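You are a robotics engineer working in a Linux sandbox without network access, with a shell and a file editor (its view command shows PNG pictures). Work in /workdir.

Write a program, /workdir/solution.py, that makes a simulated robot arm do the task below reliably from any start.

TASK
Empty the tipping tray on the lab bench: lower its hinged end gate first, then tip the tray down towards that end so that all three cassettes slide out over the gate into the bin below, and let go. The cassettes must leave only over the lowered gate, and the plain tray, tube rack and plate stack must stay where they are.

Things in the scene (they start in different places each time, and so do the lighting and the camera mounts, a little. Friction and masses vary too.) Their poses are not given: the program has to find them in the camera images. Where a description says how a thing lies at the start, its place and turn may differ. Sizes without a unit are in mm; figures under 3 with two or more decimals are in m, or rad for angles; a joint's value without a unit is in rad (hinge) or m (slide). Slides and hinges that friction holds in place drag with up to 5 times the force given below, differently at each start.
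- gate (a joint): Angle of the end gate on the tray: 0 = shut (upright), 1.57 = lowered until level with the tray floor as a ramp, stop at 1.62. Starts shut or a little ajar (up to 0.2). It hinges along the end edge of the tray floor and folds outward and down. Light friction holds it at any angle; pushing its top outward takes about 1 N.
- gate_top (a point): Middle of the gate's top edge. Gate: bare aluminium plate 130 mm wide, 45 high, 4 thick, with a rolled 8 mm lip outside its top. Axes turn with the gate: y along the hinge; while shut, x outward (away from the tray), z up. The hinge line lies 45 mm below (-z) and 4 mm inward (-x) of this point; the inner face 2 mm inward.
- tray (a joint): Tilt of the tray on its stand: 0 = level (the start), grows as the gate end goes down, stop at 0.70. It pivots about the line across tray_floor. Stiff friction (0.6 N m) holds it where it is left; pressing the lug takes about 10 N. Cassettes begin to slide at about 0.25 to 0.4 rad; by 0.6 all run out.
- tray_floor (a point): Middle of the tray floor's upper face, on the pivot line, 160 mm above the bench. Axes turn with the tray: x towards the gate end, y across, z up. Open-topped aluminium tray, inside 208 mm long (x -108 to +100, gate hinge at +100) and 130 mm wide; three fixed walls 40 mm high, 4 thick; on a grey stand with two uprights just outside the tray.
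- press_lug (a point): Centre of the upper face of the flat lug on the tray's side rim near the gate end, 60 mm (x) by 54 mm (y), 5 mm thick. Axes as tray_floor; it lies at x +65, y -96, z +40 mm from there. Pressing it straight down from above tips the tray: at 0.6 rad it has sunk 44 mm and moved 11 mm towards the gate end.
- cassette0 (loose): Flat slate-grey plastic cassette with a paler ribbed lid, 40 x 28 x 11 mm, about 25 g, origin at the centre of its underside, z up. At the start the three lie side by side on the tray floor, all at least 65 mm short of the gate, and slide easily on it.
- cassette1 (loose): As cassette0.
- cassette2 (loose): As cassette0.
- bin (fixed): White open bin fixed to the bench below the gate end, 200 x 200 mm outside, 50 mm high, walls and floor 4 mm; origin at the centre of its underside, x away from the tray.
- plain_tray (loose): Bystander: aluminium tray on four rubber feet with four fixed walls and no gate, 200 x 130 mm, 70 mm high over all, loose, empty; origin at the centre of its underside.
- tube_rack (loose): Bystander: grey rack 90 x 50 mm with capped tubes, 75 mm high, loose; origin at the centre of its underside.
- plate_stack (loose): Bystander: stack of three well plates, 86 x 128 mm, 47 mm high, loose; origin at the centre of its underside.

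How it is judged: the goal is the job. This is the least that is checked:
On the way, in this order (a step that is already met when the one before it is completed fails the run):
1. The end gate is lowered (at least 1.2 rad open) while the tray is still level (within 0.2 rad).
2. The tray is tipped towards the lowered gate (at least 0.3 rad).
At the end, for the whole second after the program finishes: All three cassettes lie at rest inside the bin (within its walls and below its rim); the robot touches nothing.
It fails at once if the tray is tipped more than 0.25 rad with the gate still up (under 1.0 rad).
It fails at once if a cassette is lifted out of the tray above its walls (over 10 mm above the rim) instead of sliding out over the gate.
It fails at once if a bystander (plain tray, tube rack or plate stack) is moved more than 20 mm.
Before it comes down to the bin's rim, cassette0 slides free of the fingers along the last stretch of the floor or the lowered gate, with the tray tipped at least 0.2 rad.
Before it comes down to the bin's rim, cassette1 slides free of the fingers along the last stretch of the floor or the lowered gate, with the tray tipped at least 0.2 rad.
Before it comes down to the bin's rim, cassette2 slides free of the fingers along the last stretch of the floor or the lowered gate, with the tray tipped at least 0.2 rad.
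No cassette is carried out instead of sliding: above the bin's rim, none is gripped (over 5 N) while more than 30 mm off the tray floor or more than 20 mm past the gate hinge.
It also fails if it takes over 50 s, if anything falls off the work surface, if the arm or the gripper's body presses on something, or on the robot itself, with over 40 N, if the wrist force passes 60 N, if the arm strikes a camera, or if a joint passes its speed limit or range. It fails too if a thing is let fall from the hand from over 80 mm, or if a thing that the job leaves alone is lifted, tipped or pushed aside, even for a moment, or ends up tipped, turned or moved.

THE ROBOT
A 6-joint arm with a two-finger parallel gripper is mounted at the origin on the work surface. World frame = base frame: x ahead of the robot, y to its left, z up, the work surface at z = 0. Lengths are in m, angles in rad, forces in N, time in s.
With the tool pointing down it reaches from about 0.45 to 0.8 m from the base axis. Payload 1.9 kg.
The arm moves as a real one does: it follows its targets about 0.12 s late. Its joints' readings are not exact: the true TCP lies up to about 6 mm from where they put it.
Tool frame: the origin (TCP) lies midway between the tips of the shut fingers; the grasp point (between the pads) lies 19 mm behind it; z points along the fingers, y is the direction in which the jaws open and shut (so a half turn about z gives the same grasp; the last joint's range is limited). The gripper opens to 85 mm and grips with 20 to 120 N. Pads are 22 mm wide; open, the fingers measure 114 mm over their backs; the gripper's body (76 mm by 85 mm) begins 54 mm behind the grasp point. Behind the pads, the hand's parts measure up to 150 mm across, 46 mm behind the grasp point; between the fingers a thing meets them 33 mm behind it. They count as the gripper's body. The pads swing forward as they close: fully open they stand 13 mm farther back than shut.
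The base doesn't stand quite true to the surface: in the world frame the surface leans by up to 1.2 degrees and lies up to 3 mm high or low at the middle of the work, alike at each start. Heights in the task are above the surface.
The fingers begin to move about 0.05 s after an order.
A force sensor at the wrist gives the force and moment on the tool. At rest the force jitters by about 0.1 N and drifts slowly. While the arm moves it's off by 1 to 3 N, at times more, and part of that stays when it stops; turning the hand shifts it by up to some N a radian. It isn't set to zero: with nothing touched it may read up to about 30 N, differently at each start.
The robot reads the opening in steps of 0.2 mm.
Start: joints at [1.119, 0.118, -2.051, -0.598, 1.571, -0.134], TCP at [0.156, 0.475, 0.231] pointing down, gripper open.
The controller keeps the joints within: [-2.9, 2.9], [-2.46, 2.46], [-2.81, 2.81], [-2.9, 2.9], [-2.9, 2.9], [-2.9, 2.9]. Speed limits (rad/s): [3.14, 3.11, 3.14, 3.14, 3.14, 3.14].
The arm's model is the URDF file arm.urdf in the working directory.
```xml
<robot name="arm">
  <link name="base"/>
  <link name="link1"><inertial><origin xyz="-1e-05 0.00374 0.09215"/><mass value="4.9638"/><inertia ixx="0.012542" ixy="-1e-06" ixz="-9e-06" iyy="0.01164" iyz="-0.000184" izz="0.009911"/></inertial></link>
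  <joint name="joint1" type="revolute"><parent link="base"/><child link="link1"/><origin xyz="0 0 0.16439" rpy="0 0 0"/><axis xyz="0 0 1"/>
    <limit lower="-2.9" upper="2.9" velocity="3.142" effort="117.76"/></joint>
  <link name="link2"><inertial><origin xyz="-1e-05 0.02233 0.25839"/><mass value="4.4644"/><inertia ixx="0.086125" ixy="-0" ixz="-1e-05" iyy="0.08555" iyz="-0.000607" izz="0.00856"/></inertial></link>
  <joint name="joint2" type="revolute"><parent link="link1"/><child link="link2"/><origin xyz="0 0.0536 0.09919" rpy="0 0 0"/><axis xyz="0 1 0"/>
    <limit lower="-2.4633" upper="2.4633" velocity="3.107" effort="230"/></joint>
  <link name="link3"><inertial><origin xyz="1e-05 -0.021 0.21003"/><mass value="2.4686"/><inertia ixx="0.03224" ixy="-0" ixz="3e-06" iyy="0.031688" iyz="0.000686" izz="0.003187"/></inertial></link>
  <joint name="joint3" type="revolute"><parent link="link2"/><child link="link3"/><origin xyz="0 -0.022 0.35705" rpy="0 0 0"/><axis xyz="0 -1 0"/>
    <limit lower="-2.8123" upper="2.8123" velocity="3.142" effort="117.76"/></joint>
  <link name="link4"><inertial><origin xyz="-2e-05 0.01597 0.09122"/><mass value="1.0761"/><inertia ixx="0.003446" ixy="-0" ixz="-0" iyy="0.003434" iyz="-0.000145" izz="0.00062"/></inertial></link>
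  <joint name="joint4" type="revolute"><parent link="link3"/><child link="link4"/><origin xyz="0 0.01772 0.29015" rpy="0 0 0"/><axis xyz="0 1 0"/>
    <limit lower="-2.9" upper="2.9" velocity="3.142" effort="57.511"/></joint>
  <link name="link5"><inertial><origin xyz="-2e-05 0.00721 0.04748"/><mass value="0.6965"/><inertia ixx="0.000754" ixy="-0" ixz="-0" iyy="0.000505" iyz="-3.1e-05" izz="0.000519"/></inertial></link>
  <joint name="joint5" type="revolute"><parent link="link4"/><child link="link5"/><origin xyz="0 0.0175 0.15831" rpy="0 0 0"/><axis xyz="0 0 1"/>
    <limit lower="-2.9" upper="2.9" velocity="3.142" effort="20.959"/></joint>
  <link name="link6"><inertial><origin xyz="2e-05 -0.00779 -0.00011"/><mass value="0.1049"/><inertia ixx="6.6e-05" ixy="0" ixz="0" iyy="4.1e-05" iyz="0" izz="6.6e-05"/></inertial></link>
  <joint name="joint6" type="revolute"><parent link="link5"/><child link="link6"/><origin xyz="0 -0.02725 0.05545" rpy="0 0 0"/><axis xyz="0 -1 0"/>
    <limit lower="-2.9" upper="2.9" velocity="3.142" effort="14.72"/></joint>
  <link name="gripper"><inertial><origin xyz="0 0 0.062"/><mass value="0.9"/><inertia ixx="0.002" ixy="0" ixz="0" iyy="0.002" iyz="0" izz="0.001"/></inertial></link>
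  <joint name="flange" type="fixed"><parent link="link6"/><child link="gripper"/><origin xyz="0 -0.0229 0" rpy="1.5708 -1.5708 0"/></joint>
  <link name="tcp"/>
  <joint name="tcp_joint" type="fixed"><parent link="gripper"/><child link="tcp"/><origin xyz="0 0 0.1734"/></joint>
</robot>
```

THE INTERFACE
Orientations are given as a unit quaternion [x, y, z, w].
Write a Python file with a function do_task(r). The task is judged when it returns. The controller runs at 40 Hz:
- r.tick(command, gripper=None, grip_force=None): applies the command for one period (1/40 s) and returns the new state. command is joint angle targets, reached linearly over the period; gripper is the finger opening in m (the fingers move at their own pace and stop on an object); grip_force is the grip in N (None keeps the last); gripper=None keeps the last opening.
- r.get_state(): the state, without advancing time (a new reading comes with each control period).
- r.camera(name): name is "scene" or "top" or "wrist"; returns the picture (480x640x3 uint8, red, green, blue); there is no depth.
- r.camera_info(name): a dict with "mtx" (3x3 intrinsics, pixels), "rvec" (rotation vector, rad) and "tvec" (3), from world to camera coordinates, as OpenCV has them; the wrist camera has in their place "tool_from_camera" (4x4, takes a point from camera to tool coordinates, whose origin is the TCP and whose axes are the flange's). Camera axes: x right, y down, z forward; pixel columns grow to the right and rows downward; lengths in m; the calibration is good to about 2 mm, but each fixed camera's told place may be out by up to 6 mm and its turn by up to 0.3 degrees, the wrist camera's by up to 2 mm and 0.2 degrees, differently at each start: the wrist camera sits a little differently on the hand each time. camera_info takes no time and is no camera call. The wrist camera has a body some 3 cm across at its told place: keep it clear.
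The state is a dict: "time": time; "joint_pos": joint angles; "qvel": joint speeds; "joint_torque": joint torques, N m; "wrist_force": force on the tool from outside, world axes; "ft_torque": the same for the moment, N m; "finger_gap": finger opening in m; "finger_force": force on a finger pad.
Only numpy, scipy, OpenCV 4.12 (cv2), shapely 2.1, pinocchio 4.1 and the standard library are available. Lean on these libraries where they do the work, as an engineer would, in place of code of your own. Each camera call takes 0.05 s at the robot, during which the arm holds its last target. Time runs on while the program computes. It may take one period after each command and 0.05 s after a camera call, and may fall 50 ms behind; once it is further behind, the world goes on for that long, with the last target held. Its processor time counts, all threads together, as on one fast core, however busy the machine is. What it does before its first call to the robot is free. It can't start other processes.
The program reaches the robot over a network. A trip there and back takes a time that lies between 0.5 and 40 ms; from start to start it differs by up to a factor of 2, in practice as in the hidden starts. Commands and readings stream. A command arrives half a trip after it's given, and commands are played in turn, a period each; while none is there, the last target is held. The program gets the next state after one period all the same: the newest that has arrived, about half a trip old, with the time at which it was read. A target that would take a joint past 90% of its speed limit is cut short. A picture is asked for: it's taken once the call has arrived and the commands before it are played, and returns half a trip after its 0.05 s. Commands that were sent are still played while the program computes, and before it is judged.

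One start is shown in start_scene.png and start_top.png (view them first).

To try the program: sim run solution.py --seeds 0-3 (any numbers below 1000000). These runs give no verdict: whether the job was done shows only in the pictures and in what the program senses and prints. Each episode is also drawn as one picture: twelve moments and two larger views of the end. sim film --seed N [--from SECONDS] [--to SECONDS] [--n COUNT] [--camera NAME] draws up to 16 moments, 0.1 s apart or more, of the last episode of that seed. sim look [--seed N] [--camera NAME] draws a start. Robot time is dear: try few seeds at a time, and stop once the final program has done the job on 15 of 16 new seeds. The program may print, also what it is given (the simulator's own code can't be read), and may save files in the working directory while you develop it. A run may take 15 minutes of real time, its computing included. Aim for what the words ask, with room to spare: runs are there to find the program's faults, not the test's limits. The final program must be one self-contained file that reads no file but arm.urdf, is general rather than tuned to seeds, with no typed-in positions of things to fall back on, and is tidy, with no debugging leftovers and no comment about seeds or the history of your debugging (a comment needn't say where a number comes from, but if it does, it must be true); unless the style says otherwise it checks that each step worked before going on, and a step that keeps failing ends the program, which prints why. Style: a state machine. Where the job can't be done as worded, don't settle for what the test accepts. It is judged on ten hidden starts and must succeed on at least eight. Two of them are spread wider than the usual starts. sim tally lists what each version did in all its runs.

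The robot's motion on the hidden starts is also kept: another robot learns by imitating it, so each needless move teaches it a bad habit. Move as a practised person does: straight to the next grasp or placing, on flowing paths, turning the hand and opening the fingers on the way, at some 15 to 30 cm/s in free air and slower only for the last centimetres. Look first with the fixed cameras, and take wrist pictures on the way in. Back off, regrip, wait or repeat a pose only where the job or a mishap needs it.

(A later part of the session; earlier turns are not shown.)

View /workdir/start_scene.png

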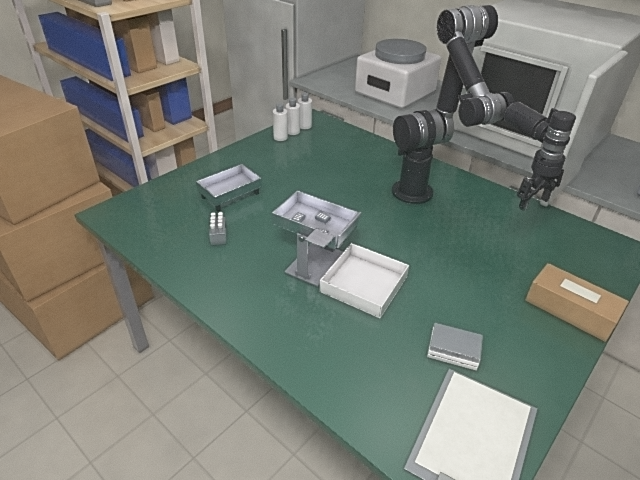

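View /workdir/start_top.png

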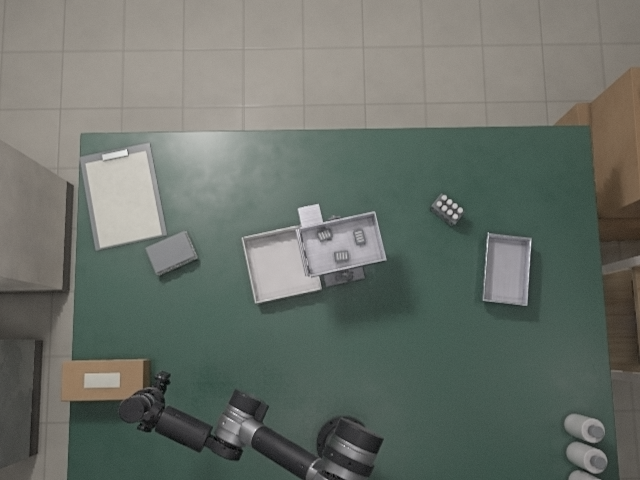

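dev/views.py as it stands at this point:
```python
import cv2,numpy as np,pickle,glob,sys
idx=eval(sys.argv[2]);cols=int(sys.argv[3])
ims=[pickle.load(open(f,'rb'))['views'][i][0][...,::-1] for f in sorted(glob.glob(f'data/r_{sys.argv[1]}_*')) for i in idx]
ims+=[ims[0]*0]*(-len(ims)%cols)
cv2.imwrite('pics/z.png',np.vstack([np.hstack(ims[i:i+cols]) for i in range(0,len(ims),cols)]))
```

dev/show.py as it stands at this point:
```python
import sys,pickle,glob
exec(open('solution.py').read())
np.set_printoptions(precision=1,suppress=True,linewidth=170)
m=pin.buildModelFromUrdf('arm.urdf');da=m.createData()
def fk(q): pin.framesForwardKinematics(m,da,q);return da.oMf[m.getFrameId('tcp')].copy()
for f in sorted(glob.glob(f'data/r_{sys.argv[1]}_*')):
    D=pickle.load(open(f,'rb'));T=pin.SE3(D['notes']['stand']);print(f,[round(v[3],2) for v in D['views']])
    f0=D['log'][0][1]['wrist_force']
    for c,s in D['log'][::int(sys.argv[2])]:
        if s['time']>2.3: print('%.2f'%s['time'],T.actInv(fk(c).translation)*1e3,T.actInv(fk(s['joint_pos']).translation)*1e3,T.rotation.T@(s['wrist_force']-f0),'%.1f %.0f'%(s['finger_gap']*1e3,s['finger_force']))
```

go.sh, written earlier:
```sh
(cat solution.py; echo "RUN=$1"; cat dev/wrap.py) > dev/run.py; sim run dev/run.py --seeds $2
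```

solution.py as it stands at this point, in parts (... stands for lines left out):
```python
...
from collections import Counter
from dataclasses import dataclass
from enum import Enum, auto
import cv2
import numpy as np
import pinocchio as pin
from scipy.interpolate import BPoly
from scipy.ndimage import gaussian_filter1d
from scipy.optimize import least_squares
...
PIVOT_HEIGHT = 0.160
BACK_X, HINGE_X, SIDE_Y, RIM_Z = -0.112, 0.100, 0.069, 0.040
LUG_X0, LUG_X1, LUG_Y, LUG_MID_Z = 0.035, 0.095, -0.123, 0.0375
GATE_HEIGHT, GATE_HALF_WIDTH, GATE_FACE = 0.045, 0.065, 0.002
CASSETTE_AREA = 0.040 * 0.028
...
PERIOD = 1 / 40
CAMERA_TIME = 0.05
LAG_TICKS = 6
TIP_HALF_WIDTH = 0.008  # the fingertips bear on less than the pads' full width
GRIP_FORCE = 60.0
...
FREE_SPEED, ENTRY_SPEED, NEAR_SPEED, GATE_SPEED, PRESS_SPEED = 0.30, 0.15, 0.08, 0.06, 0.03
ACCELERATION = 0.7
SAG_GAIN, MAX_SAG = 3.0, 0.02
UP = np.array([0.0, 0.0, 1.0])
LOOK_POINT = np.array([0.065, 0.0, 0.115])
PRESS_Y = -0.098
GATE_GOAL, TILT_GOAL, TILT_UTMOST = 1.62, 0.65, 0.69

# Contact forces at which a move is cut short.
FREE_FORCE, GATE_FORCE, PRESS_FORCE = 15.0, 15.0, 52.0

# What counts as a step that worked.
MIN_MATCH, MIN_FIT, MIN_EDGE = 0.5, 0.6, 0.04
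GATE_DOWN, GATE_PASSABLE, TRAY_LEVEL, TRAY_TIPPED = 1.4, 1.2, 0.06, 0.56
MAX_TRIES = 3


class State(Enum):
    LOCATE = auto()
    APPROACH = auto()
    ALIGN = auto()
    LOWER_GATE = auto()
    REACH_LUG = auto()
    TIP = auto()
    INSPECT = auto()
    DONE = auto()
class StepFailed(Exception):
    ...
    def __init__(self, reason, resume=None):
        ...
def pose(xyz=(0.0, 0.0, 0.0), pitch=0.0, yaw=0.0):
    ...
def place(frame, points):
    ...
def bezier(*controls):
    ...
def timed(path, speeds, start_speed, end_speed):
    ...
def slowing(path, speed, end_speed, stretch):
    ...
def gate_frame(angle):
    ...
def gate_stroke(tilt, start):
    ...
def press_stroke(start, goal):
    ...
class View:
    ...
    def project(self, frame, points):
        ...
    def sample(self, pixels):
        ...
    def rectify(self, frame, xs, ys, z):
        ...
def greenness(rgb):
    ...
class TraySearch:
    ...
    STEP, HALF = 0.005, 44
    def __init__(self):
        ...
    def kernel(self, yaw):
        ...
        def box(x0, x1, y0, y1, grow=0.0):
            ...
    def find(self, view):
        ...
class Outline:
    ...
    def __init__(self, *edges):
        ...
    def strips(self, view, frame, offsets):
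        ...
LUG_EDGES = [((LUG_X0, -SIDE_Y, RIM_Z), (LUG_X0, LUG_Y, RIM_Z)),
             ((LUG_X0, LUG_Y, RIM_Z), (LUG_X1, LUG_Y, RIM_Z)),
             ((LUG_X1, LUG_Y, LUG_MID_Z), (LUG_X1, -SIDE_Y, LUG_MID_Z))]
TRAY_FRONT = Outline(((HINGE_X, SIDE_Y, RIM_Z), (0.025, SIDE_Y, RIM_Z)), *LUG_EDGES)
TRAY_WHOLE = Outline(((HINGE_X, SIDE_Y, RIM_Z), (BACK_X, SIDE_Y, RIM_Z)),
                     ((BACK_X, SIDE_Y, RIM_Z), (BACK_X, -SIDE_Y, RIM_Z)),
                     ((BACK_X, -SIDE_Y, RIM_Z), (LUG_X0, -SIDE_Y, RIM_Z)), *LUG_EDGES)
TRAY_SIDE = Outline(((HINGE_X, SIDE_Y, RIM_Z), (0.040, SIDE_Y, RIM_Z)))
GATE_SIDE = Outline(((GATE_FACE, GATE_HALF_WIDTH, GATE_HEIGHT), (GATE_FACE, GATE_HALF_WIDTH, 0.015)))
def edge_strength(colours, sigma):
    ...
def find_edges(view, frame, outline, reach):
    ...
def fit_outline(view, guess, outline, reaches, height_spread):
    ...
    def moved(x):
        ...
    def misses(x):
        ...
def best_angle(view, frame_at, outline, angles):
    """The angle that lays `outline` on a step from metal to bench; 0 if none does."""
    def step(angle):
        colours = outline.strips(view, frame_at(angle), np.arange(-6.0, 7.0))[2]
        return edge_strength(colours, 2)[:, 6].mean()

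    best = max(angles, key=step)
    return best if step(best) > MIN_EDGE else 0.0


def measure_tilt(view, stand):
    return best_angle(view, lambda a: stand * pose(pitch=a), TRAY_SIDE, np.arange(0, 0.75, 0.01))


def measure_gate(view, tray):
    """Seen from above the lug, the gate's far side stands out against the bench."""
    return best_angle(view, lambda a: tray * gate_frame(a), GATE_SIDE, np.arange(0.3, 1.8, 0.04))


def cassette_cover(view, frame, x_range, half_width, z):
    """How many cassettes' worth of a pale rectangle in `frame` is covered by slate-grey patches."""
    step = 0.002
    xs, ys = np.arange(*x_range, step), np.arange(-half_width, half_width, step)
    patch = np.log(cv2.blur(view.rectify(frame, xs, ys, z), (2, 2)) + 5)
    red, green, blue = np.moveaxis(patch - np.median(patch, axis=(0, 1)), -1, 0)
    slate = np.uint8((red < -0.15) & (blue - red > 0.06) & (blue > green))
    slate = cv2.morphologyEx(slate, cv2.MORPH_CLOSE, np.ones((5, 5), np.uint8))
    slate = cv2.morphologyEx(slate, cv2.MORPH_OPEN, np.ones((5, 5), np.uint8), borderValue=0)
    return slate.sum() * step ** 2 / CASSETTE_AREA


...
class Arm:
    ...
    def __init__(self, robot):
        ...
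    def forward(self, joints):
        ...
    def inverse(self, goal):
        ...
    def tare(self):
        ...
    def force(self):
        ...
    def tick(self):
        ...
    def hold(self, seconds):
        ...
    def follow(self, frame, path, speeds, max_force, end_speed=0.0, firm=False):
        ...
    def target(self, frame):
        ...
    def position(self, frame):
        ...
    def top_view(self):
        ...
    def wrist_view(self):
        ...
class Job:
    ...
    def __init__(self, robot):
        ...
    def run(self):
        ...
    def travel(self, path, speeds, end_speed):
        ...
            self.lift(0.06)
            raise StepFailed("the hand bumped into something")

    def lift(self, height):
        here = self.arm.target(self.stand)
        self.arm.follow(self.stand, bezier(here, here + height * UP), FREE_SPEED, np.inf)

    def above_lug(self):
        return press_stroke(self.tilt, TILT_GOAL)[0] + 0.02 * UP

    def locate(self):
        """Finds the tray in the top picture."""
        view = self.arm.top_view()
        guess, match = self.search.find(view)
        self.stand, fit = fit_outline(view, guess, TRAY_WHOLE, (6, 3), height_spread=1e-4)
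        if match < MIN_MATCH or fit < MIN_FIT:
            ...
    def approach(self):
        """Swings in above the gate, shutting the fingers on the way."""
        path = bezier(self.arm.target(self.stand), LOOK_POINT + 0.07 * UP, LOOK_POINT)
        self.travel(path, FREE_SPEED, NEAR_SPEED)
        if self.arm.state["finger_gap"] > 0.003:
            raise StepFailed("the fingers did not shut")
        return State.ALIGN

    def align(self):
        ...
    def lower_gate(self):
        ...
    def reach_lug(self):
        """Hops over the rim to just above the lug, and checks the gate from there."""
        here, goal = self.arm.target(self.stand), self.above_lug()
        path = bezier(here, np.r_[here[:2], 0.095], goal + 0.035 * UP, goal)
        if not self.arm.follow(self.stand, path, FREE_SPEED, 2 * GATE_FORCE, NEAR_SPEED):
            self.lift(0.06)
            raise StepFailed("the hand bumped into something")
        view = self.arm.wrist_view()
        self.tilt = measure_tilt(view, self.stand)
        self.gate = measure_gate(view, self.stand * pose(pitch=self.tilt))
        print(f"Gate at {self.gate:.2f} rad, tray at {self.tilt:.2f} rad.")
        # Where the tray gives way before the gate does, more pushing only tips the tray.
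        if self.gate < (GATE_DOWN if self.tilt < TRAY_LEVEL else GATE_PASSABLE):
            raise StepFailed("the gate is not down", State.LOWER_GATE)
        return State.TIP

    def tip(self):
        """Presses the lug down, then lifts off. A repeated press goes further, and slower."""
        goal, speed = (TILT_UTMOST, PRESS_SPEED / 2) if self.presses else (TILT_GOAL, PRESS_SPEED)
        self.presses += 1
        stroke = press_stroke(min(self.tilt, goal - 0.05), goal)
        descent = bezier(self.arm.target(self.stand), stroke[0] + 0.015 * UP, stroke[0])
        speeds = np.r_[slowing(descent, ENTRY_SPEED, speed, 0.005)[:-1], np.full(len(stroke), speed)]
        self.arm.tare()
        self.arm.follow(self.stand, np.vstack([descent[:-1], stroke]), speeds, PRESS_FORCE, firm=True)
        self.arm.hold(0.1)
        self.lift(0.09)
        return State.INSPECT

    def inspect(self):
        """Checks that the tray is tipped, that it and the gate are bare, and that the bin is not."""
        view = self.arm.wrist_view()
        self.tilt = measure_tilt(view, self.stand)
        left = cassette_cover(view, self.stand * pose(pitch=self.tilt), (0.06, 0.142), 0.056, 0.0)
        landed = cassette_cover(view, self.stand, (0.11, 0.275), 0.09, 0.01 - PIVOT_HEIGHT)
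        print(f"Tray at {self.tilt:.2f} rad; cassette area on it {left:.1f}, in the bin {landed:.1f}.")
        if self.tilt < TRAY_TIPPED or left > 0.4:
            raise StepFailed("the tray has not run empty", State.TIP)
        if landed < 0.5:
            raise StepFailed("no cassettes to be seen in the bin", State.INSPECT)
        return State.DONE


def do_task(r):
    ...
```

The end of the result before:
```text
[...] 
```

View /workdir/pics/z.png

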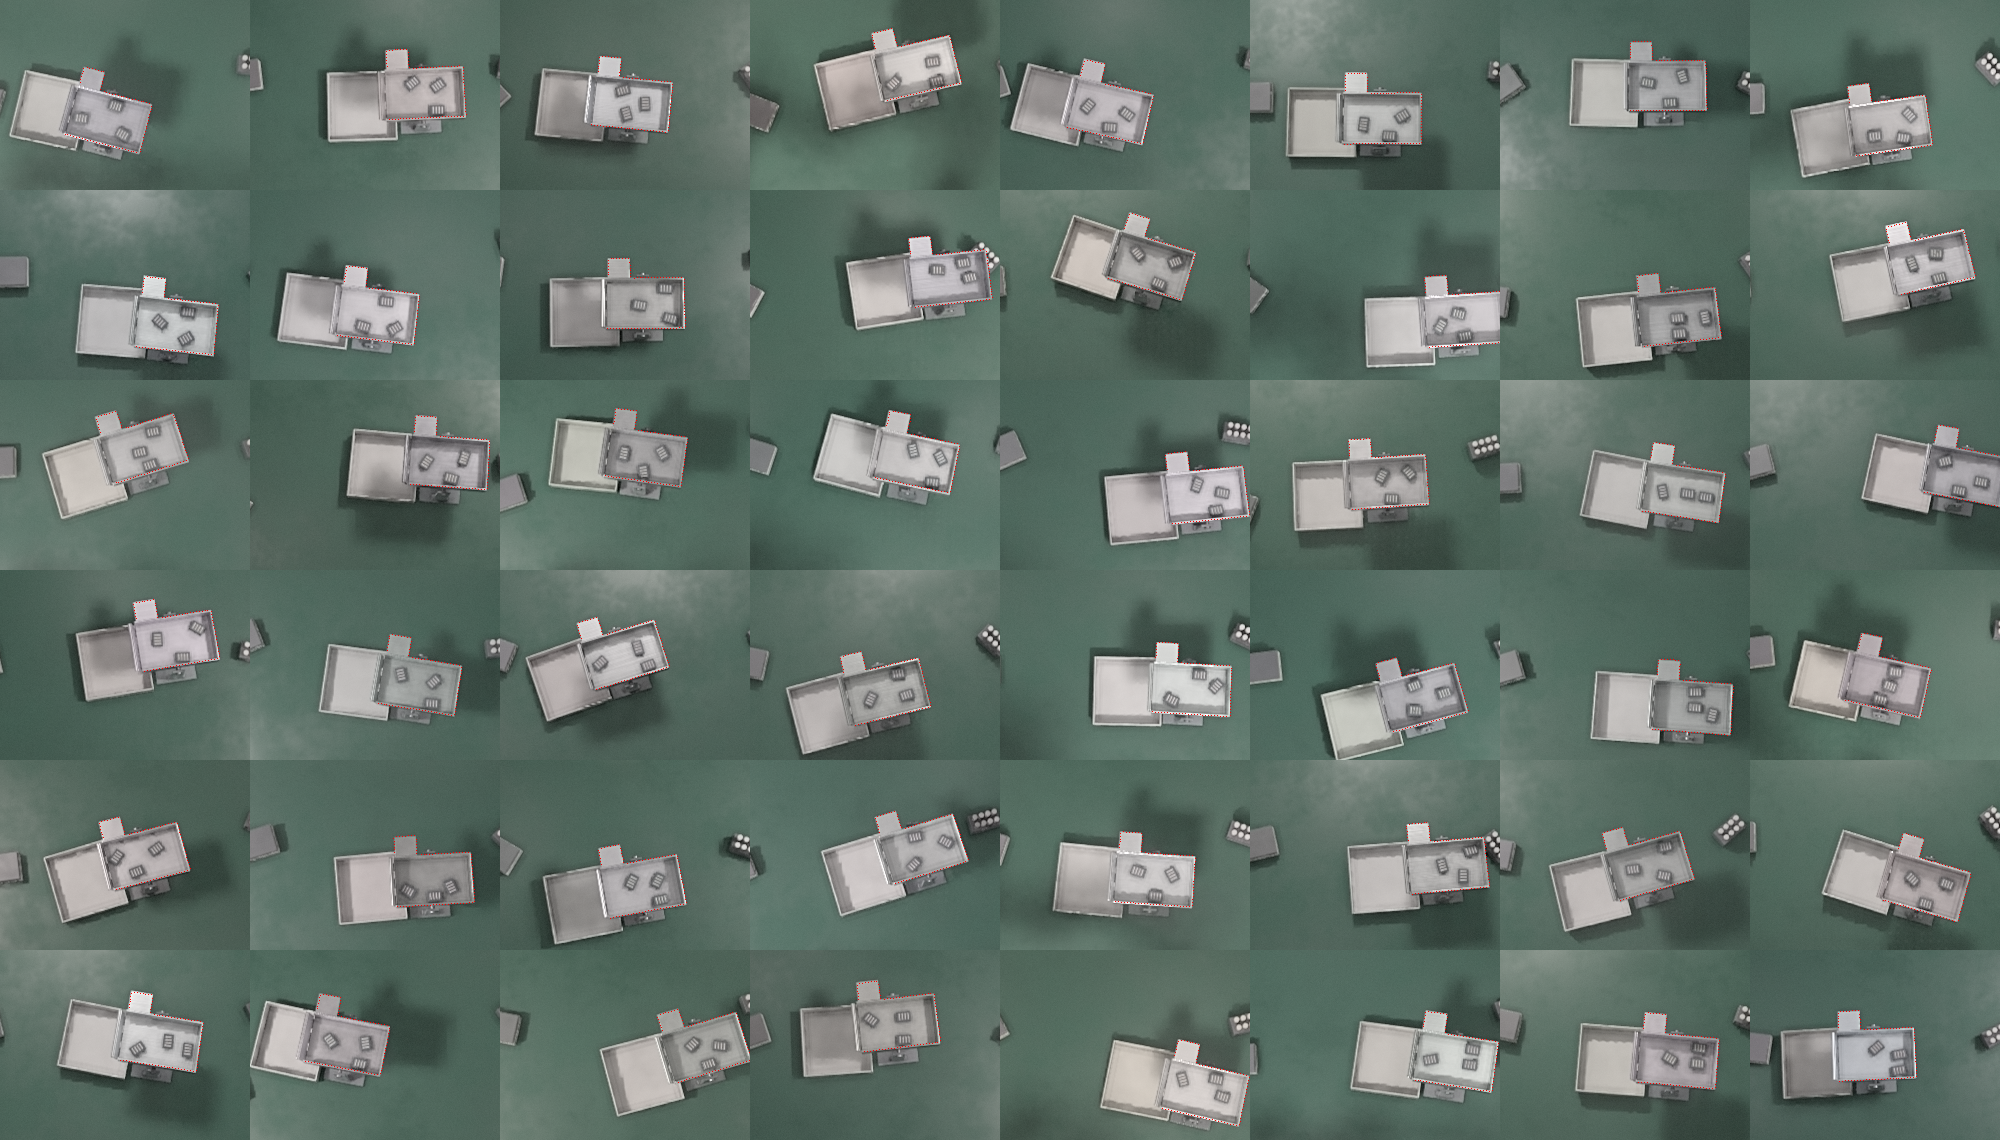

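```bash
cd /workdir; python3 - <<'E'
s=open('solution.py').read()
def rep(a,b,n=1):
    global s
    assert s.count(a)==n,a
    s=s.replace(a,b)
rep('''"""The angle that lays `outline` on a step from metal to bench; 0 if none does."""''','''"""The angle that best lays `outline` on a step from metal to bench, and that step's strength."""''')
rep("    return best if step(best) > MIN_EDGE else 0.0","    return best, step(best)")
rep("    return best_angle(view, lambda a: stand * pose(pitch=a), TRAY_SIDE, np.arange(0, 0.75, 0.01))",
'''    """The tray's angle, from the rim opposite the lug."""
    return best_angle(view, lambda a: stand * pose(pitch=a), TRAY_SIDE, np.arange(0, 0.75, 0.01))[0]''')
rep('''    """Seen from above the lug, the gate's far side stands out against the bench."""
    return best_angle(view, lambda a: tray * gate_frame(a), GATE_SIDE, np.arange(0.3, 1.8, 0.04))''',
'''    """The gate's angle, from its side opposite the lug; 0 if that does not show against the bench."""
    angle, strength = best_angle(view, lambda a: tray * gate_frame(a), GATE_SIDE,
                                 np.arange(0.3, 1.72, 0.04))
    return angle if strength > MIN_EDGE else 0.0''')
rep("15.0, 15.0, 52.0","22.0, 12.0, 52.0")
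rep("1.4, 1.2, 0.06, 0.56","1.35, 1.2, 0.06, 0.55")
rep('''        if not self.arm.follow(self.stand, path, FREE_SPEED, 2 * GATE_FORCE, NEAR_SPEED):
            self.lift(0.06)
            raise StepFailed("the hand bumped into something")
''','''        self.travel(path, FREE_SPEED, NEAR_SPEED)
''')
rep('''    def above_lug(self):
        return press_stroke(self.tilt, TILT_GOAL)[0] + 0.02 * UP

''','')
rep("        here, goal = self.arm.target(self.stand), self.above_lug()\n","        here = self.arm.target(self.stand)\n        goal = press_stroke(self.tilt, TILT_GOAL)[0] + 0.02 * UP\n")
rep("        self.lift(0.09)\n","        self.lift(0.09)\n        self.arm.hold(LAG_TICKS * PERIOD)\n")
rep("landed < 0.5","landed < 0.3")
open('solution.py','w').write(s)
E
cat > dev/reach.py <<'E'
exec(open('solution.py').read())
import itertools
class F:
    q=np.array([1.119,0.118,-2.051,-0.598,1.571,-0.134])
    def __init__(s): s.L=[s.q]*7
    def get_state(s): return dict(joint_pos=s.L[-7],wrist_force=np.zeros(3),finger_gap=0,time=0)
    def tick(s,c,**k): s.L.append(c.copy());return s.get_state()
S=TraySearch();TraySearch=lambda:S
Arm.wrist_view=lambda s:None;measure_tilt=lambda *a:0.;measure_gate=lambda *a:1.57
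for x,y,yaw in itertools.product((.38,.53,.68),(-.22,.22),(60,120)):
    f=F();j=Job(f);j.stand=pose((x,y,.155),yaw=np.radians(yaw))
    try:
        import io,contextlib
        with contextlib.redirect_stdout(io.StringIO()): j.approach();j.lower_gate();j.reach_lug();j.tip()
    except StepFailed as e: print(e)
    L=np.array(f.L);print(x,y,yaw,'vmax %.2f'%(abs(np.diff(L,axis=0)).max()*40),L.min(0).round(2),L.max(0).round(2))
E
python3 dev/reach.py; sh dev/go.sh 3 141;sh dev/go.sh 3 144;sh dev/go.sh 3 116; sh dev/go.sh 3 111; python3 dev/views.py 3 "(1,2,3)" 3
```

View /workdir/pics/z.png

```text
0.38 -0.22 60 vmax 1.00 [-0.53 -0.54 -2.34 -0.96  1.57 -1.58] [ 1.12  0.43 -1.91 -0.21  1.57 -0.13]
0.38 -0.22 120 vmax 1.52 [-0.62 -0.68 -2.7  -1.06  1.57 -2.71] [ 1.12  0.18 -2.05 -0.1   1.57 -0.13]
0.38 0.22 60 vmax 0.82 [ 0.33 -0.04 -2.09 -0.86  1.57 -0.72] [ 1.12  0.48 -1.81 -0.35  1.57 -0.13]
0.38 0.22 120 vmax 1.57 [ 0.52 -0.14 -2.32 -0.96  1.57 -1.57] [ 1.12  0.43 -1.91 -0.34  1.57 -0.13]
0.53 -0.22 60 vmax 1.00 [-0.4  -0.29 -2.26 -0.76  1.57 -1.44] [ 1.12  0.72 -1.35 -0.34  1.57 -0.13]
0.53 -0.22 120 vmax 1.28 [-0.45 -0.38 -2.29 -0.94  1.57 -2.54] [ 1.12  0.48 -1.8  -0.31  1.57 -0.13]
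0.53 0.22 60 vmax 0.67 [ 0.26  0.07 -2.05 -0.6   1.57 -0.79] [ 1.12  0.78 -1.24 -0.29  1.57 -0.13]
0.53 0.22 120 vmax 1.30 [ 0.39  0.03 -2.05 -0.81  1.57 -1.71] [ 1.12  0.68 -1.44 -0.34  1.57 -0.13]
0.68 -0.22 60 vmax 1.94 [-0.32 -0.14 -2.18 -0.6   1.57 -1.37] [ 1.12  1.21 -0.14  0.22  1.57 -0.13]
0.68 -0.22 120 vmax 1.41 [-0.35 -0.19 -2.21 -0.72  1.57 -2.44] [ 1.12  0.8  -1.15 -0.26  1.57 -0.13]
the path is out of the arm's reach
0.68 0.22 60 vmax 2.68 [ 0.25  0.1  -2.05 -0.6   1.57 -0.79] [ 1.12  1.21 -0.12  0.24  1.57 -0.13]
0.68 0.22 120 vmax 1.76 [ 0.31  0.09 -2.05 -0.6   1.57 -1.79] [ 1.12  1.03 -0.67 -0.06  1.57 -0.13]
seed 141: ran (10.09 s, 0.14 s of it while the program computed)
  peaks (forces smoothed over 0.04 s; joint_speed as a share of its limit): {'wrist_N': 14.29, 'joint_speed': 0.26}
  printed:
    Gate at 1.50 rad, tray at 0.00 rad.
    Tray at 0.61 rad; cassette area on it 0.0, in the bin 0.9.
    The tray is empty and the hand is clear.
seed 141 drawn, picture: /workdir/pics/film_11_141.png
1 run
seed 144: ran (10.64 s, 0.17 s of it while the program computed)
  peaks (forces smoothed over 0.04 s; joint_speed as a share of its limit): {'wrist_N': 17.56, 'joint_speed': 0.3}
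  printed:
    Gate at 1.58 rad, tray at 0.02 rad.
    Tray at 0.63 rad; cassette area on it 0.0, in the bin 1.0.
    The tray is empty and the hand is clear.
seed 144 drawn, picture: /workdir/pics/film_12_144.png
1 run
seed 116: ran (10.34 s, 0.11 s of it while the program computed)
  peaks (forces smoothed over 0.04 s; joint_speed as a share of its limit): {'wrist_N': 16.72, 'joint_speed': 0.38}
  printed:
    Gate at 1.58 rad, tray at 0.01 rad.
    Tray at 0.61 rad; cassette area on it 0.0, in the bin 2.5.
    The tray is empty and the hand is clear.
seed 116 drawn, picture: /workdir/pics/film_13_116.png
1 run
seed 111: ran (10.84 s, 0.18 s of it while the program computed)
  peaks (forces smoothed over 0.04 s; joint_speed as a share of its limit): {'wrist_N': 16.34, 'joint_speed': 0.37}
  printed:
    Gate at 1.54 rad, tray at 0.01 rad.
    Tray at 0.65 rad; cassette area on it 0.0, in the bin 0.9.
    The tray is empty and the hand is clear.
seed 111 drawn, picture: /workdir/pics/film_14_111.png
1 run
```

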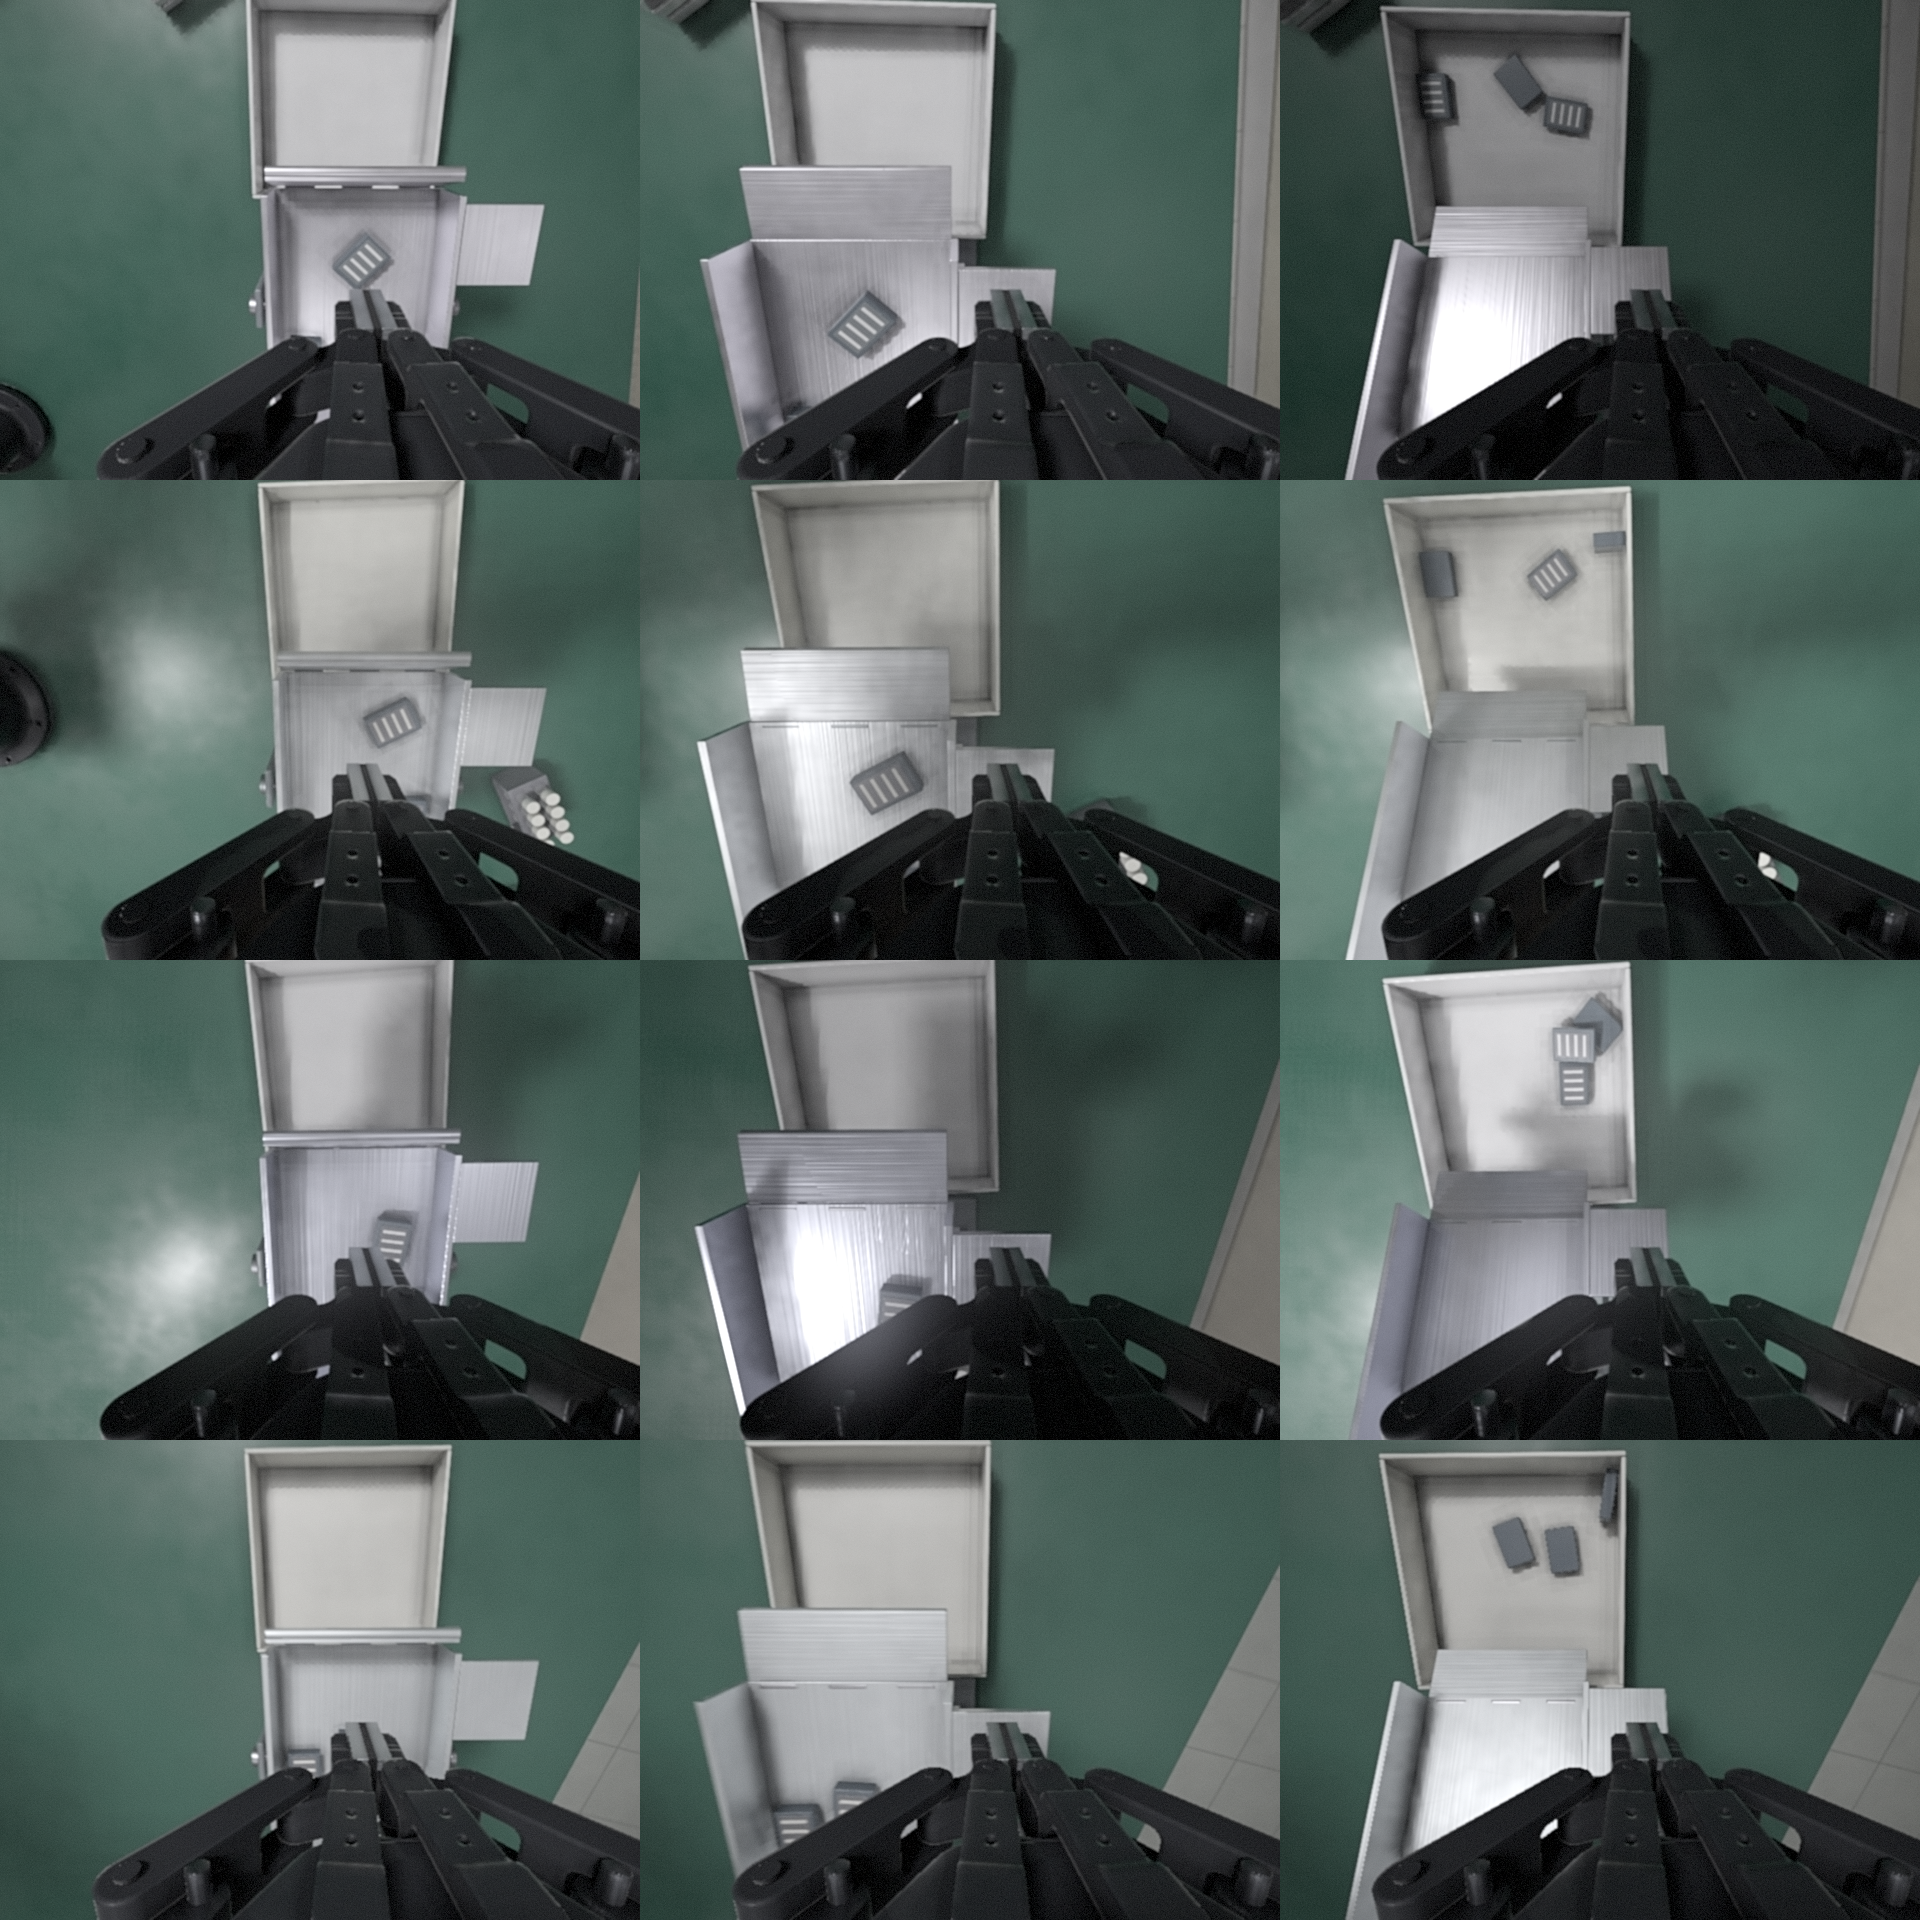

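```bash
cd /workdir; for p in "-0.15 0.06 0" "-0.2 0.04 0.01" "-0.2 0.03 0.015" "-0.25 0.02 0.02"; do set -- $p; echo "== $p"; sed "s/(red < -0.15) & (blue - red > 0.06) & (blue > green)/(red < $1) \& (blue - red > $2) \& (blue > green - $3)/" solution.py > dev/s2.py; sed 's/solution.py/dev\/s2.py/' dev/chk.py > dev/chk2.py; python3 dev/chk2.py '[23]' | grep -o 'pos [0-9.]*\|left [0-9.]* bin [0-9.]*' | paste - - -; done
(cat solution.py; cat <<'E'

_lg,_tip=Job.lower_gate,Job.tip
_n=[0]
def lg(self):
    global GATE_GOAL
    GATE_GOAL=0.9 if _n[0]==0 else 1.62; _n[0]+=1
    return _lg(self)
Job.lower_gate=lg
TILT_GOAL,TILT_UTMOST=0.24,0.9
RUN=4
E
cat dev/wrap.py) > dev/run.py; sim run dev/run.py --seeds 7; python3 dev/show.py 4 6
```

```text
== -0.15 0.06 0
pos 0.00	left 0.00 bin 0.00	left 0.00 bin 2.07
pos 0.00	left 0.00 bin 0.00	left 0.00 bin 2.84
pos 1.06	left 0.00 bin 0.00	left 0.00 bin 1.27
pos 1.35	left 0.00 bin 0.00	left 0.00 bin 2.11
pos 1.12	left 0.00 bin 0.00	left 0.00 bin 0.99
pos 0.70	left 0.00 bin 0.00	left 0.00 bin 0.91
pos 0.00	left 0.00 bin 0.00	left 0.00 bin 0.99
pos 0.00	left 0.00 bin 0.00	left 0.00 bin 0.94
pos 1.80	left 0.00 bin 0.00	left 0.00 bin 2.50
== -0.2 0.04 0.01
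pos 1.15	left 0.00 bin 0.00	left 0.00 bin 2.35
pos 1.84	left 0.00 bin 0.00	left 0.00 bin 3.19
pos 1.40	left 0.00 bin 0.00	left 0.00 bin 1.47
pos 1.83	left 0.00 bin 0.00	left 0.00 bin 2.95
pos 1.20	left 0.00 bin 0.00	left 0.00 bin 2.12
pos 0.75	left 0.00 bin 0.00	left 0.00 bin 1.87
pos 0.62	left 0.00 bin 0.00	left 0.00 bin 1.12
pos 0.00	left 0.00 bin 0.00	left 0.00 bin 1.11
pos 1.96	left 0.00 bin 0.00	left 0.00 bin 2.76
== -0.2 0.03 0.015
pos 2.53	left 0.00 bin 0.00	left 0.00 bin 2.77
pos 1.90	left 0.00 bin 0.00	left 0.00 bin 3.32
pos 1.58	left 0.00 bin 0.96	left 0.00 bin 1.84
pos 1.95	left 0.00 bin 0.00	left 0.00 bin 3.66
pos 1.30	left 0.09 bin 0.00	left 0.00 bin 3.39
pos 1.00	left 0.00 bin 0.00	left 0.00 bin 3.17
pos 1.29	left 0.00 bin 0.00	left 0.00 bin 2.25
pos 0.77	left 0.00 bin 0.00	left 0.00 bin 1.16
pos 2.15	left 0.00 bin 0.00	left 0.00 bin 2.88
== -0.25 0.02 0.02
pos 2.72	left 0.00 bin 0.00	left 0.00 bin 3.63
pos 1.95	left 0.00 bin 0.00	left 0.00 bin 3.46
pos 1.76	left 0.00 bin 0.00	left 0.00 bin 3.37
pos 2.02	left 0.00 bin 0.00	left 0.00 bin 3.90
pos 1.55	left 0.09 bin 0.00	left 0.00 bin 3.55
pos 0.81	left 0.00 bin 0.00	left 0.00 bin 3.31
pos 1.40	left 0.00 bin 0.00	left 0.00 bin 2.35
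pos 1.30	left 0.00 bin 0.00	left 0.00 bin 1.93
pos 2.33	left 0.00 bin 0.00	left 0.00 bin 2.94
seed 7: ran (18.06 s, 0.23 s of it while the program computed)
  peaks (forces smoothed over 0.04 s; joint_speed as a share of its limit): {'wrist_N': 56.44, 'joint_speed': 0.27}
  printed:
    Gate at 0.86 rad, tray at 0.01 rad.
    REACH_LUG failed: the gate is not down
    Gate at 1.54 rad, tray at 0.01 rad.
    Tray at 0.20 rad; cassette area on it 0.0, in the bin 0.0.
    INSPECT failed: the tray has not run empty
    Tray at 0.71 rad; cassette area on it 0.0, in the bin 2.0.
    The tray is empty and the hand is clear.
seed 7 drawn, picture: /workdir/pics/film_15_7.png
1 run
data/r_4_2617507.pkl [0.11, 2.35, 4.87, 8.01, 10.12, 16.69]
2.42 [ 63.5  -1.1 108.8] [ 60.7  -0.6 118.6] [0.2 0.  0.1] 0.0 0
2.58 [68.5 -0.5 87.4] [ 62.4  -2.6 108.5] [-0.7  0.8  1.8] 0.0 0
2.73 [72.5 -0.2 65.4] [66.5 -1.9 86.4] [-0.9 -1.6  0.3] 0.0 0
2.88 [77.2 -0.  45.2] [70.5 -1.6 64.2] [-0.2  0.3 -0.2] 0.0 0
3.02 [81.4 -0.  35.8] [74.9 -1.  44.9] [-0.6  0.1 -0.5] 0.0 0
3.17 [89.   0.  32.2] [80.7 -0.8 35.9] [-0.4 -0.8  0.7] 0.0 0
3.33 [97.8  0.  31.7] [88.8  1.4 30.4] [-0.3  0.5 -0.1] 0.0 0
3.48 [106.5   0.   30.2] [98.8 -0.4 31.9] [-2.2  0.8 -0.6] 0.0 1
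3.62 [114.9   0.   27.8] [107.7  -0.5  30.5] [-2.1  0.5 -0.2] 0.0 1
3.77 [122.9   0.   24.2] [116.2  -0.2  27.6] [-2.  -0.1  0.5] 0.0 1
3.92 [124.6   0.   23.3] [123.    0.6  23.3] [-2.5  0.3  1.2] 0.0 1
4.08 [124.5  -0.2  28.6] [124.4   0.8  22.5] [-0.4  0.2  0.1] 0.0 0
4.22 [122.5  -4.7  48. ] [124.7   0.2  27.8] [-0.6  0.2 -0.9] 0.0 0
4.38 [113.  -26.6  73.2] [124.6  -4.9  49.5] [0.7 0.2 0.2] 0.0 0
4.53 [ 96.4 -64.8  82.8] [115.5 -30.   77.1] [0.5 2.5 1.2] 0.0 0
4.67 [ 84.5 -92.2  73.1] [100.  -67.9  87.1] [-1.1  0.2  1.4] 0.0 0
4.89 [ 82. -98.  60.] [ 85.8 -95.1  65.5] [-0.7  0.4 -0.6] 0.0 0
5.04 [ 82. -98.  60.] [ 84.4 -97.4  61.7] [0.3 0.1 0.4] 0.0 0
5.19 [ 82.2 -97.1  60.1] [ 83.4 -97.7  61.4] [-0.2  0.   0.4] 0.0 0
5.34 [ 84.1 -87.7  61.4] [ 82.5 -96.3  59.1] [-0.7 -0.7 -0.4] 0.0 0
5.49 [ 88.4 -66.6  63.1] [ 81.5 -86.   59. ] [ 0.1 -0.6  0.1] 0.0 0
5.64 [ 93.  -44.8  62.3] [ 85.6 -65.4  61.6] [-0.1 -0.5 -0.1] 0.0 0
5.79 [ 97.9 -23.6  57.3] [ 90.5 -43.6  60.8] [-0.4  0.7  0.6] 0.0 0
5.94 [103.3  -6.3  44.8] [ 95.6 -23.   55.2] [-0.7  1.  -0.5] 0.0 0
6.09 [108.2  -0.7  32.2] [101.2  -7.1  43. ] [-0.4  0.7 -0.1] 0.0 0
6.24 [113.1  -0.   24.8] [106.5  -2.1  33.3] [0.5 0.9 0.6] 0.0 0
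6.39 [119.8   0.   19.2] [112.8  -0.6  24.5] [ 0.1 -0.2  0.5] 0.0 0
6.54 [125.2   0.   12.5] [119.3   1.2  16.5] [-2.1  0.4  1. ] 0.0 1
6.69 [129.2   0.    4.7] [125.3   0.2  11. ] [-1.8  0.3  1.7] 0.0 1
6.84 [131.5   0.   -3.5] [129.6  -0.3   3.8] [-1.8  0.4  1.9] -0.0 1
6.99 [131.8   0.   -5.4] [132.4  -1.4  -2.3] [-1.2  0.2  2.2] 0.0 1
7.14 [131.7  -0.1   0. ] [132.4  -1.   -4.3] [ 0.3 -1.2  2.8] -0.0 1
7.29 [130.6  -2.4  19.8] [131.    1.8  -2.4] [-0.2 -0.3 -0.6] 0.0 0
7.44 [124.2 -15.1  51.7] [131.5  -0.3  19.7] [-0.1  1.1 -1. ] 0.0 0
7.59 [108.3 -46.7  76.9] [125.7 -15.7  52.7] [1.2 0.7 1.2] 0.0 0
7.74 [ 91.  -81.1  78.6] [110.6 -49.3  80.2] [ 0.6 -0.7  0.5] 0.0 0
7.89 [ 82.8 -97.4  63.9] [ 94.2 -81.9  79.8] [ 0.3 -0.9  1.2] 0.0 0
8.11 [ 82.5 -98.   49.1] [ 85.  -96.4  59.7] [ 0.1 -0.1 -0.2] 0.0 0
8.26 [ 82. -98.  42.] [ 84.3 -97.6  50.2] [-0.6 -0.2  0.9] 0.0 0
8.41 [ 82.5 -98.4  37.7] [ 82.7 -97.4  41.3] [0.6 0.8 0. ] 0.0 0
8.56 [ 84.8 -98.4  34.2] [ 82.7 -98.6  37.8] [ 0.4 -0.1  0.3] 0.0 0
8.71 [ 87.6 -97.8  29.8] [  83.5 -100.5   36.4] [ 0.3  5.7 12. ] 0.0 6
8.86 [ 90.8 -96.5  24.6] [  85.1 -101.1   33.1] [-2.3  3.3 13. ] 0.0 6
9.01 [ 93.7 -95.2  19.3] [  87.3 -100.9   28.4] [-3.2 -2.8 12.3] 0.0 6
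9.16 [ 94.9 -94.5  17.3] [  89.9 -100.1   23.6] [-2.  -4.8 11.8] -0.0 6
9.31 [ 94.9 -94.5  22.7] [ 91.1 -99.3  21.9] [-2.2 -3.  10.8] -0.0 5
9.46 [ 94.9 -94.5  43.2] [ 90.6 -96.8  22.4] [-0.5  0.4 -1.3] -0.0 0
9.61 [ 94.9 -94.5  76.5] [ 90.6 -94.5  40.4] [ 1.2  1.4 -0.2] 0.0 0
9.76 [ 94.9 -94.5  99.6] [ 91.2 -95.9  74.8] [-0.1 -0.1 -0.3] 0.0 0
9.91 [ 94.9 -94.5 107.3] [ 91.5 -96.5  97.3] [ 0.  -0.6  1.1] 0.0 0
10.06 [ 94.9 -94.5 107.3] [ 92.5 -95.7 104.1] [0.4 0.2 0.3] 0.0 0
10.28 [ 94.9 -94.5 107.3] [ 94.2 -94.6 105.5] [ 0.2  0.1 -0. ] 0.0 0
10.43 [ 94.9 -94.5 107.3] [ 94.7 -94.5 106.6] [0.1 0.  0.2] 0.0 0
10.57 [ 94.4 -94.9  99.5] [ 94.8 -94.5 106.9] [-0.1  0.3  0.2] 0.0 0
10.72 [ 93.1 -95.7  78. ] [ 95.4 -96.1 102.6] [0.4 1.5 2.4] 0.0 0
10.88 [ 91.3 -96.5  54.6] [ 95.2 -95.4  79.2] [-0.1  0.6 -0.1] 0.0 0
11.03 [ 89.2 -97.8  34.1] [ 94.9 -95.4  55.4] [ 0.9 -1.1  0.5] 0.0 0
11.18 [ 87.8 -98.8  27. ] [ 93.1 -96.1  35.8] [ 0.7  0.8 -0.1] 0.0 0
11.32 [ 87.4 -99.3  24.6] [ 90.2 -97.9  28.4] [-0.3  0.2  0.2] 0.0 0
11.47 [ 88.1 -99.   22.3] [ 88.5 -99.3  26. ] [-0.1  0.1  0.5] 0.0 0
11.62 [ 90.1 -98.4  20.4] [ 88.3 -99.2  22.8] [-0.1  0.1  0.7] 0.0 0
11.78 [ 92.1 -97.7  18.6] [  88.7 -100.1   22.3] [-0.5  5.  10.4] -0.0 5
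11.93 [ 94.2 -96.6  15.8] [  89.5 -100.9   21.7] [-2.7  2.4 11.9] -0.0 5
12.07 [ 96.2 -95.3  12.7] [  90.8 -100.8   19.6] [-2.6 -1.7 11.4] -0.0 5
12.22 [ 97.7 -94.2   9.7] [ 92.7 -99.9  16.9] [-1.7 -3.3 11.9] -0.0 5
12.38 [ 98.7 -93.5   6.9] [ 94.3 -99.   14.1] [-0.7 -3.6 11.9] -0.0 5
12.53 [ 99.2 -93.2   4.4] [ 95.3 -98.4  11.4] [-0.7 -3.9 11.7] -0.0 5
12.68 [ 99.5 -93.1   2.1] [ 95.9 -98.1   9. ] [ 0.5 -4.1 11.8] -0.0 5
12.82 [ 99.8 -93.1  -0.2] [ 96.3 -97.9   6.6] [ 0.4 -3.8 11.8] -0.0 5
12.97 [100.  -93.2  -2.4] [ 96.6 -97.9   4.3] [ 0.8 -3.6 11.5] -0.0 5
13.12 [100.2 -93.3  -4.5] [ 97.  -97.7   1.9] [ 0.5 -2.7 11.2] -0.0 5
13.28 [100.3 -93.4  -6.6] [ 97.4 -97.5  -0.4] [ 1.2 -1.2 11.5] -0.0 6
13.43 [100.2 -93.7  -8.6] [ 97.9 -97.4  -2.6] [ 2.3  0.2 11.1] -0.0 5
13.57 [100.1 -93.9 -10.8] [ 98.  -97.5  -4.8] [ 3.2  1.3 11.4] -0.0 6
13.72 [ 99.9 -94.2 -12.8] [ 98.  -97.5  -7.1] [ 2.1  1.9 10.9] -0.0 5
13.88 [ 99.8 -94.4 -14.9] [ 97.9 -97.5  -9.4] [ 0.9  2.3 11.1] -0.0 5
14.03 [ 99.6 -94.6 -17. ] [ 98.  -97.6 -11.5] [ 1.4  2.4 11. ] -0.0 5
14.18 [ 99.3 -94.8 -19.1] [ 98.  -97.7 -13.6] [ 1.   2.  11.3] -0.0 5
14.32 [ 98.9 -94.9 -21.3] [ 98.1 -97.8 -15.7] [ 1.1  1.8 11. ] -0.0 5
14.47 [ 98.4 -95.  -23.6] [ 98.1 -97.8 -17.8] [ 1.2  0.7 10.9] -0.0 5
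14.62 [ 97.7 -95.1 -25.9] [ 98.1 -97.8 -19.9] [ 1.7 -0.2 10.7] -0.0 5
14.78 [ 96.9 -95.2 -28.3] [ 98.  -97.7 -22.1] [ 1.9 -0.7 11.1] -0.0 5
14.93 [ 95.9 -95.4 -30.6] [ 98.  -97.5 -24.4] [ 2.5 -1.1 11.3] -0.0 5
15.07 [ 94.8 -95.7 -32.9] [ 97.6 -97.4 -26.7] [ 3.9 -1.4 11.4] -0.0 6
15.22 [ 93.4 -95.8 -35.5] [ 98.1 -97.9 -27.2] [ 5.4  4.5 20.7] -0.0 10
15.38 [ 91.6 -95.8 -38.8] [ 98.6 -98.5 -27.8] [ 8.9  8.4 29. ] -0.0 14
15.53 [ 89.2 -95.4 -42.8] [ 99.1 -99.1 -28.4] [12.6 12.4 39.2] -0.0 19
15.68 [ 99.5 -99.6 -28.8] [ 99.6 -99.7 -28.9] [16.9 16.6 51.8] -0.0 25
15.82 [ 99.5 -99.6 -26.9] [ 100.1 -100.1  -28.7] [ 8.1  8.3 17.8] 0.0 9
15.97 [ 99.5 -99.6 -11.5] [ 99.6 -99.2 -27.8] [ 2.7 -0.2  1.9] -0.0 1
16.12 [ 99.5 -99.6  19.2] [ 98.2 -97.4 -14.9] [ 0.7  0.1 -0.3] 0.0 0
16.27 [ 99.5 -99.6  47.5] [ 98.1 -98.7  17.2] [ 0.8 -0.4 -0.5] 0.0 0
16.43 [ 99.5 -99.6  60.2] [  98.1 -100.2   45.6] [-0.6 -0.6  1.3] 0.0 0
16.57 [ 99.5 -99.6  61.2] [  97.7 -100.4   56.7] [ 0.1 -0.2  1. ] 0.0 0
```

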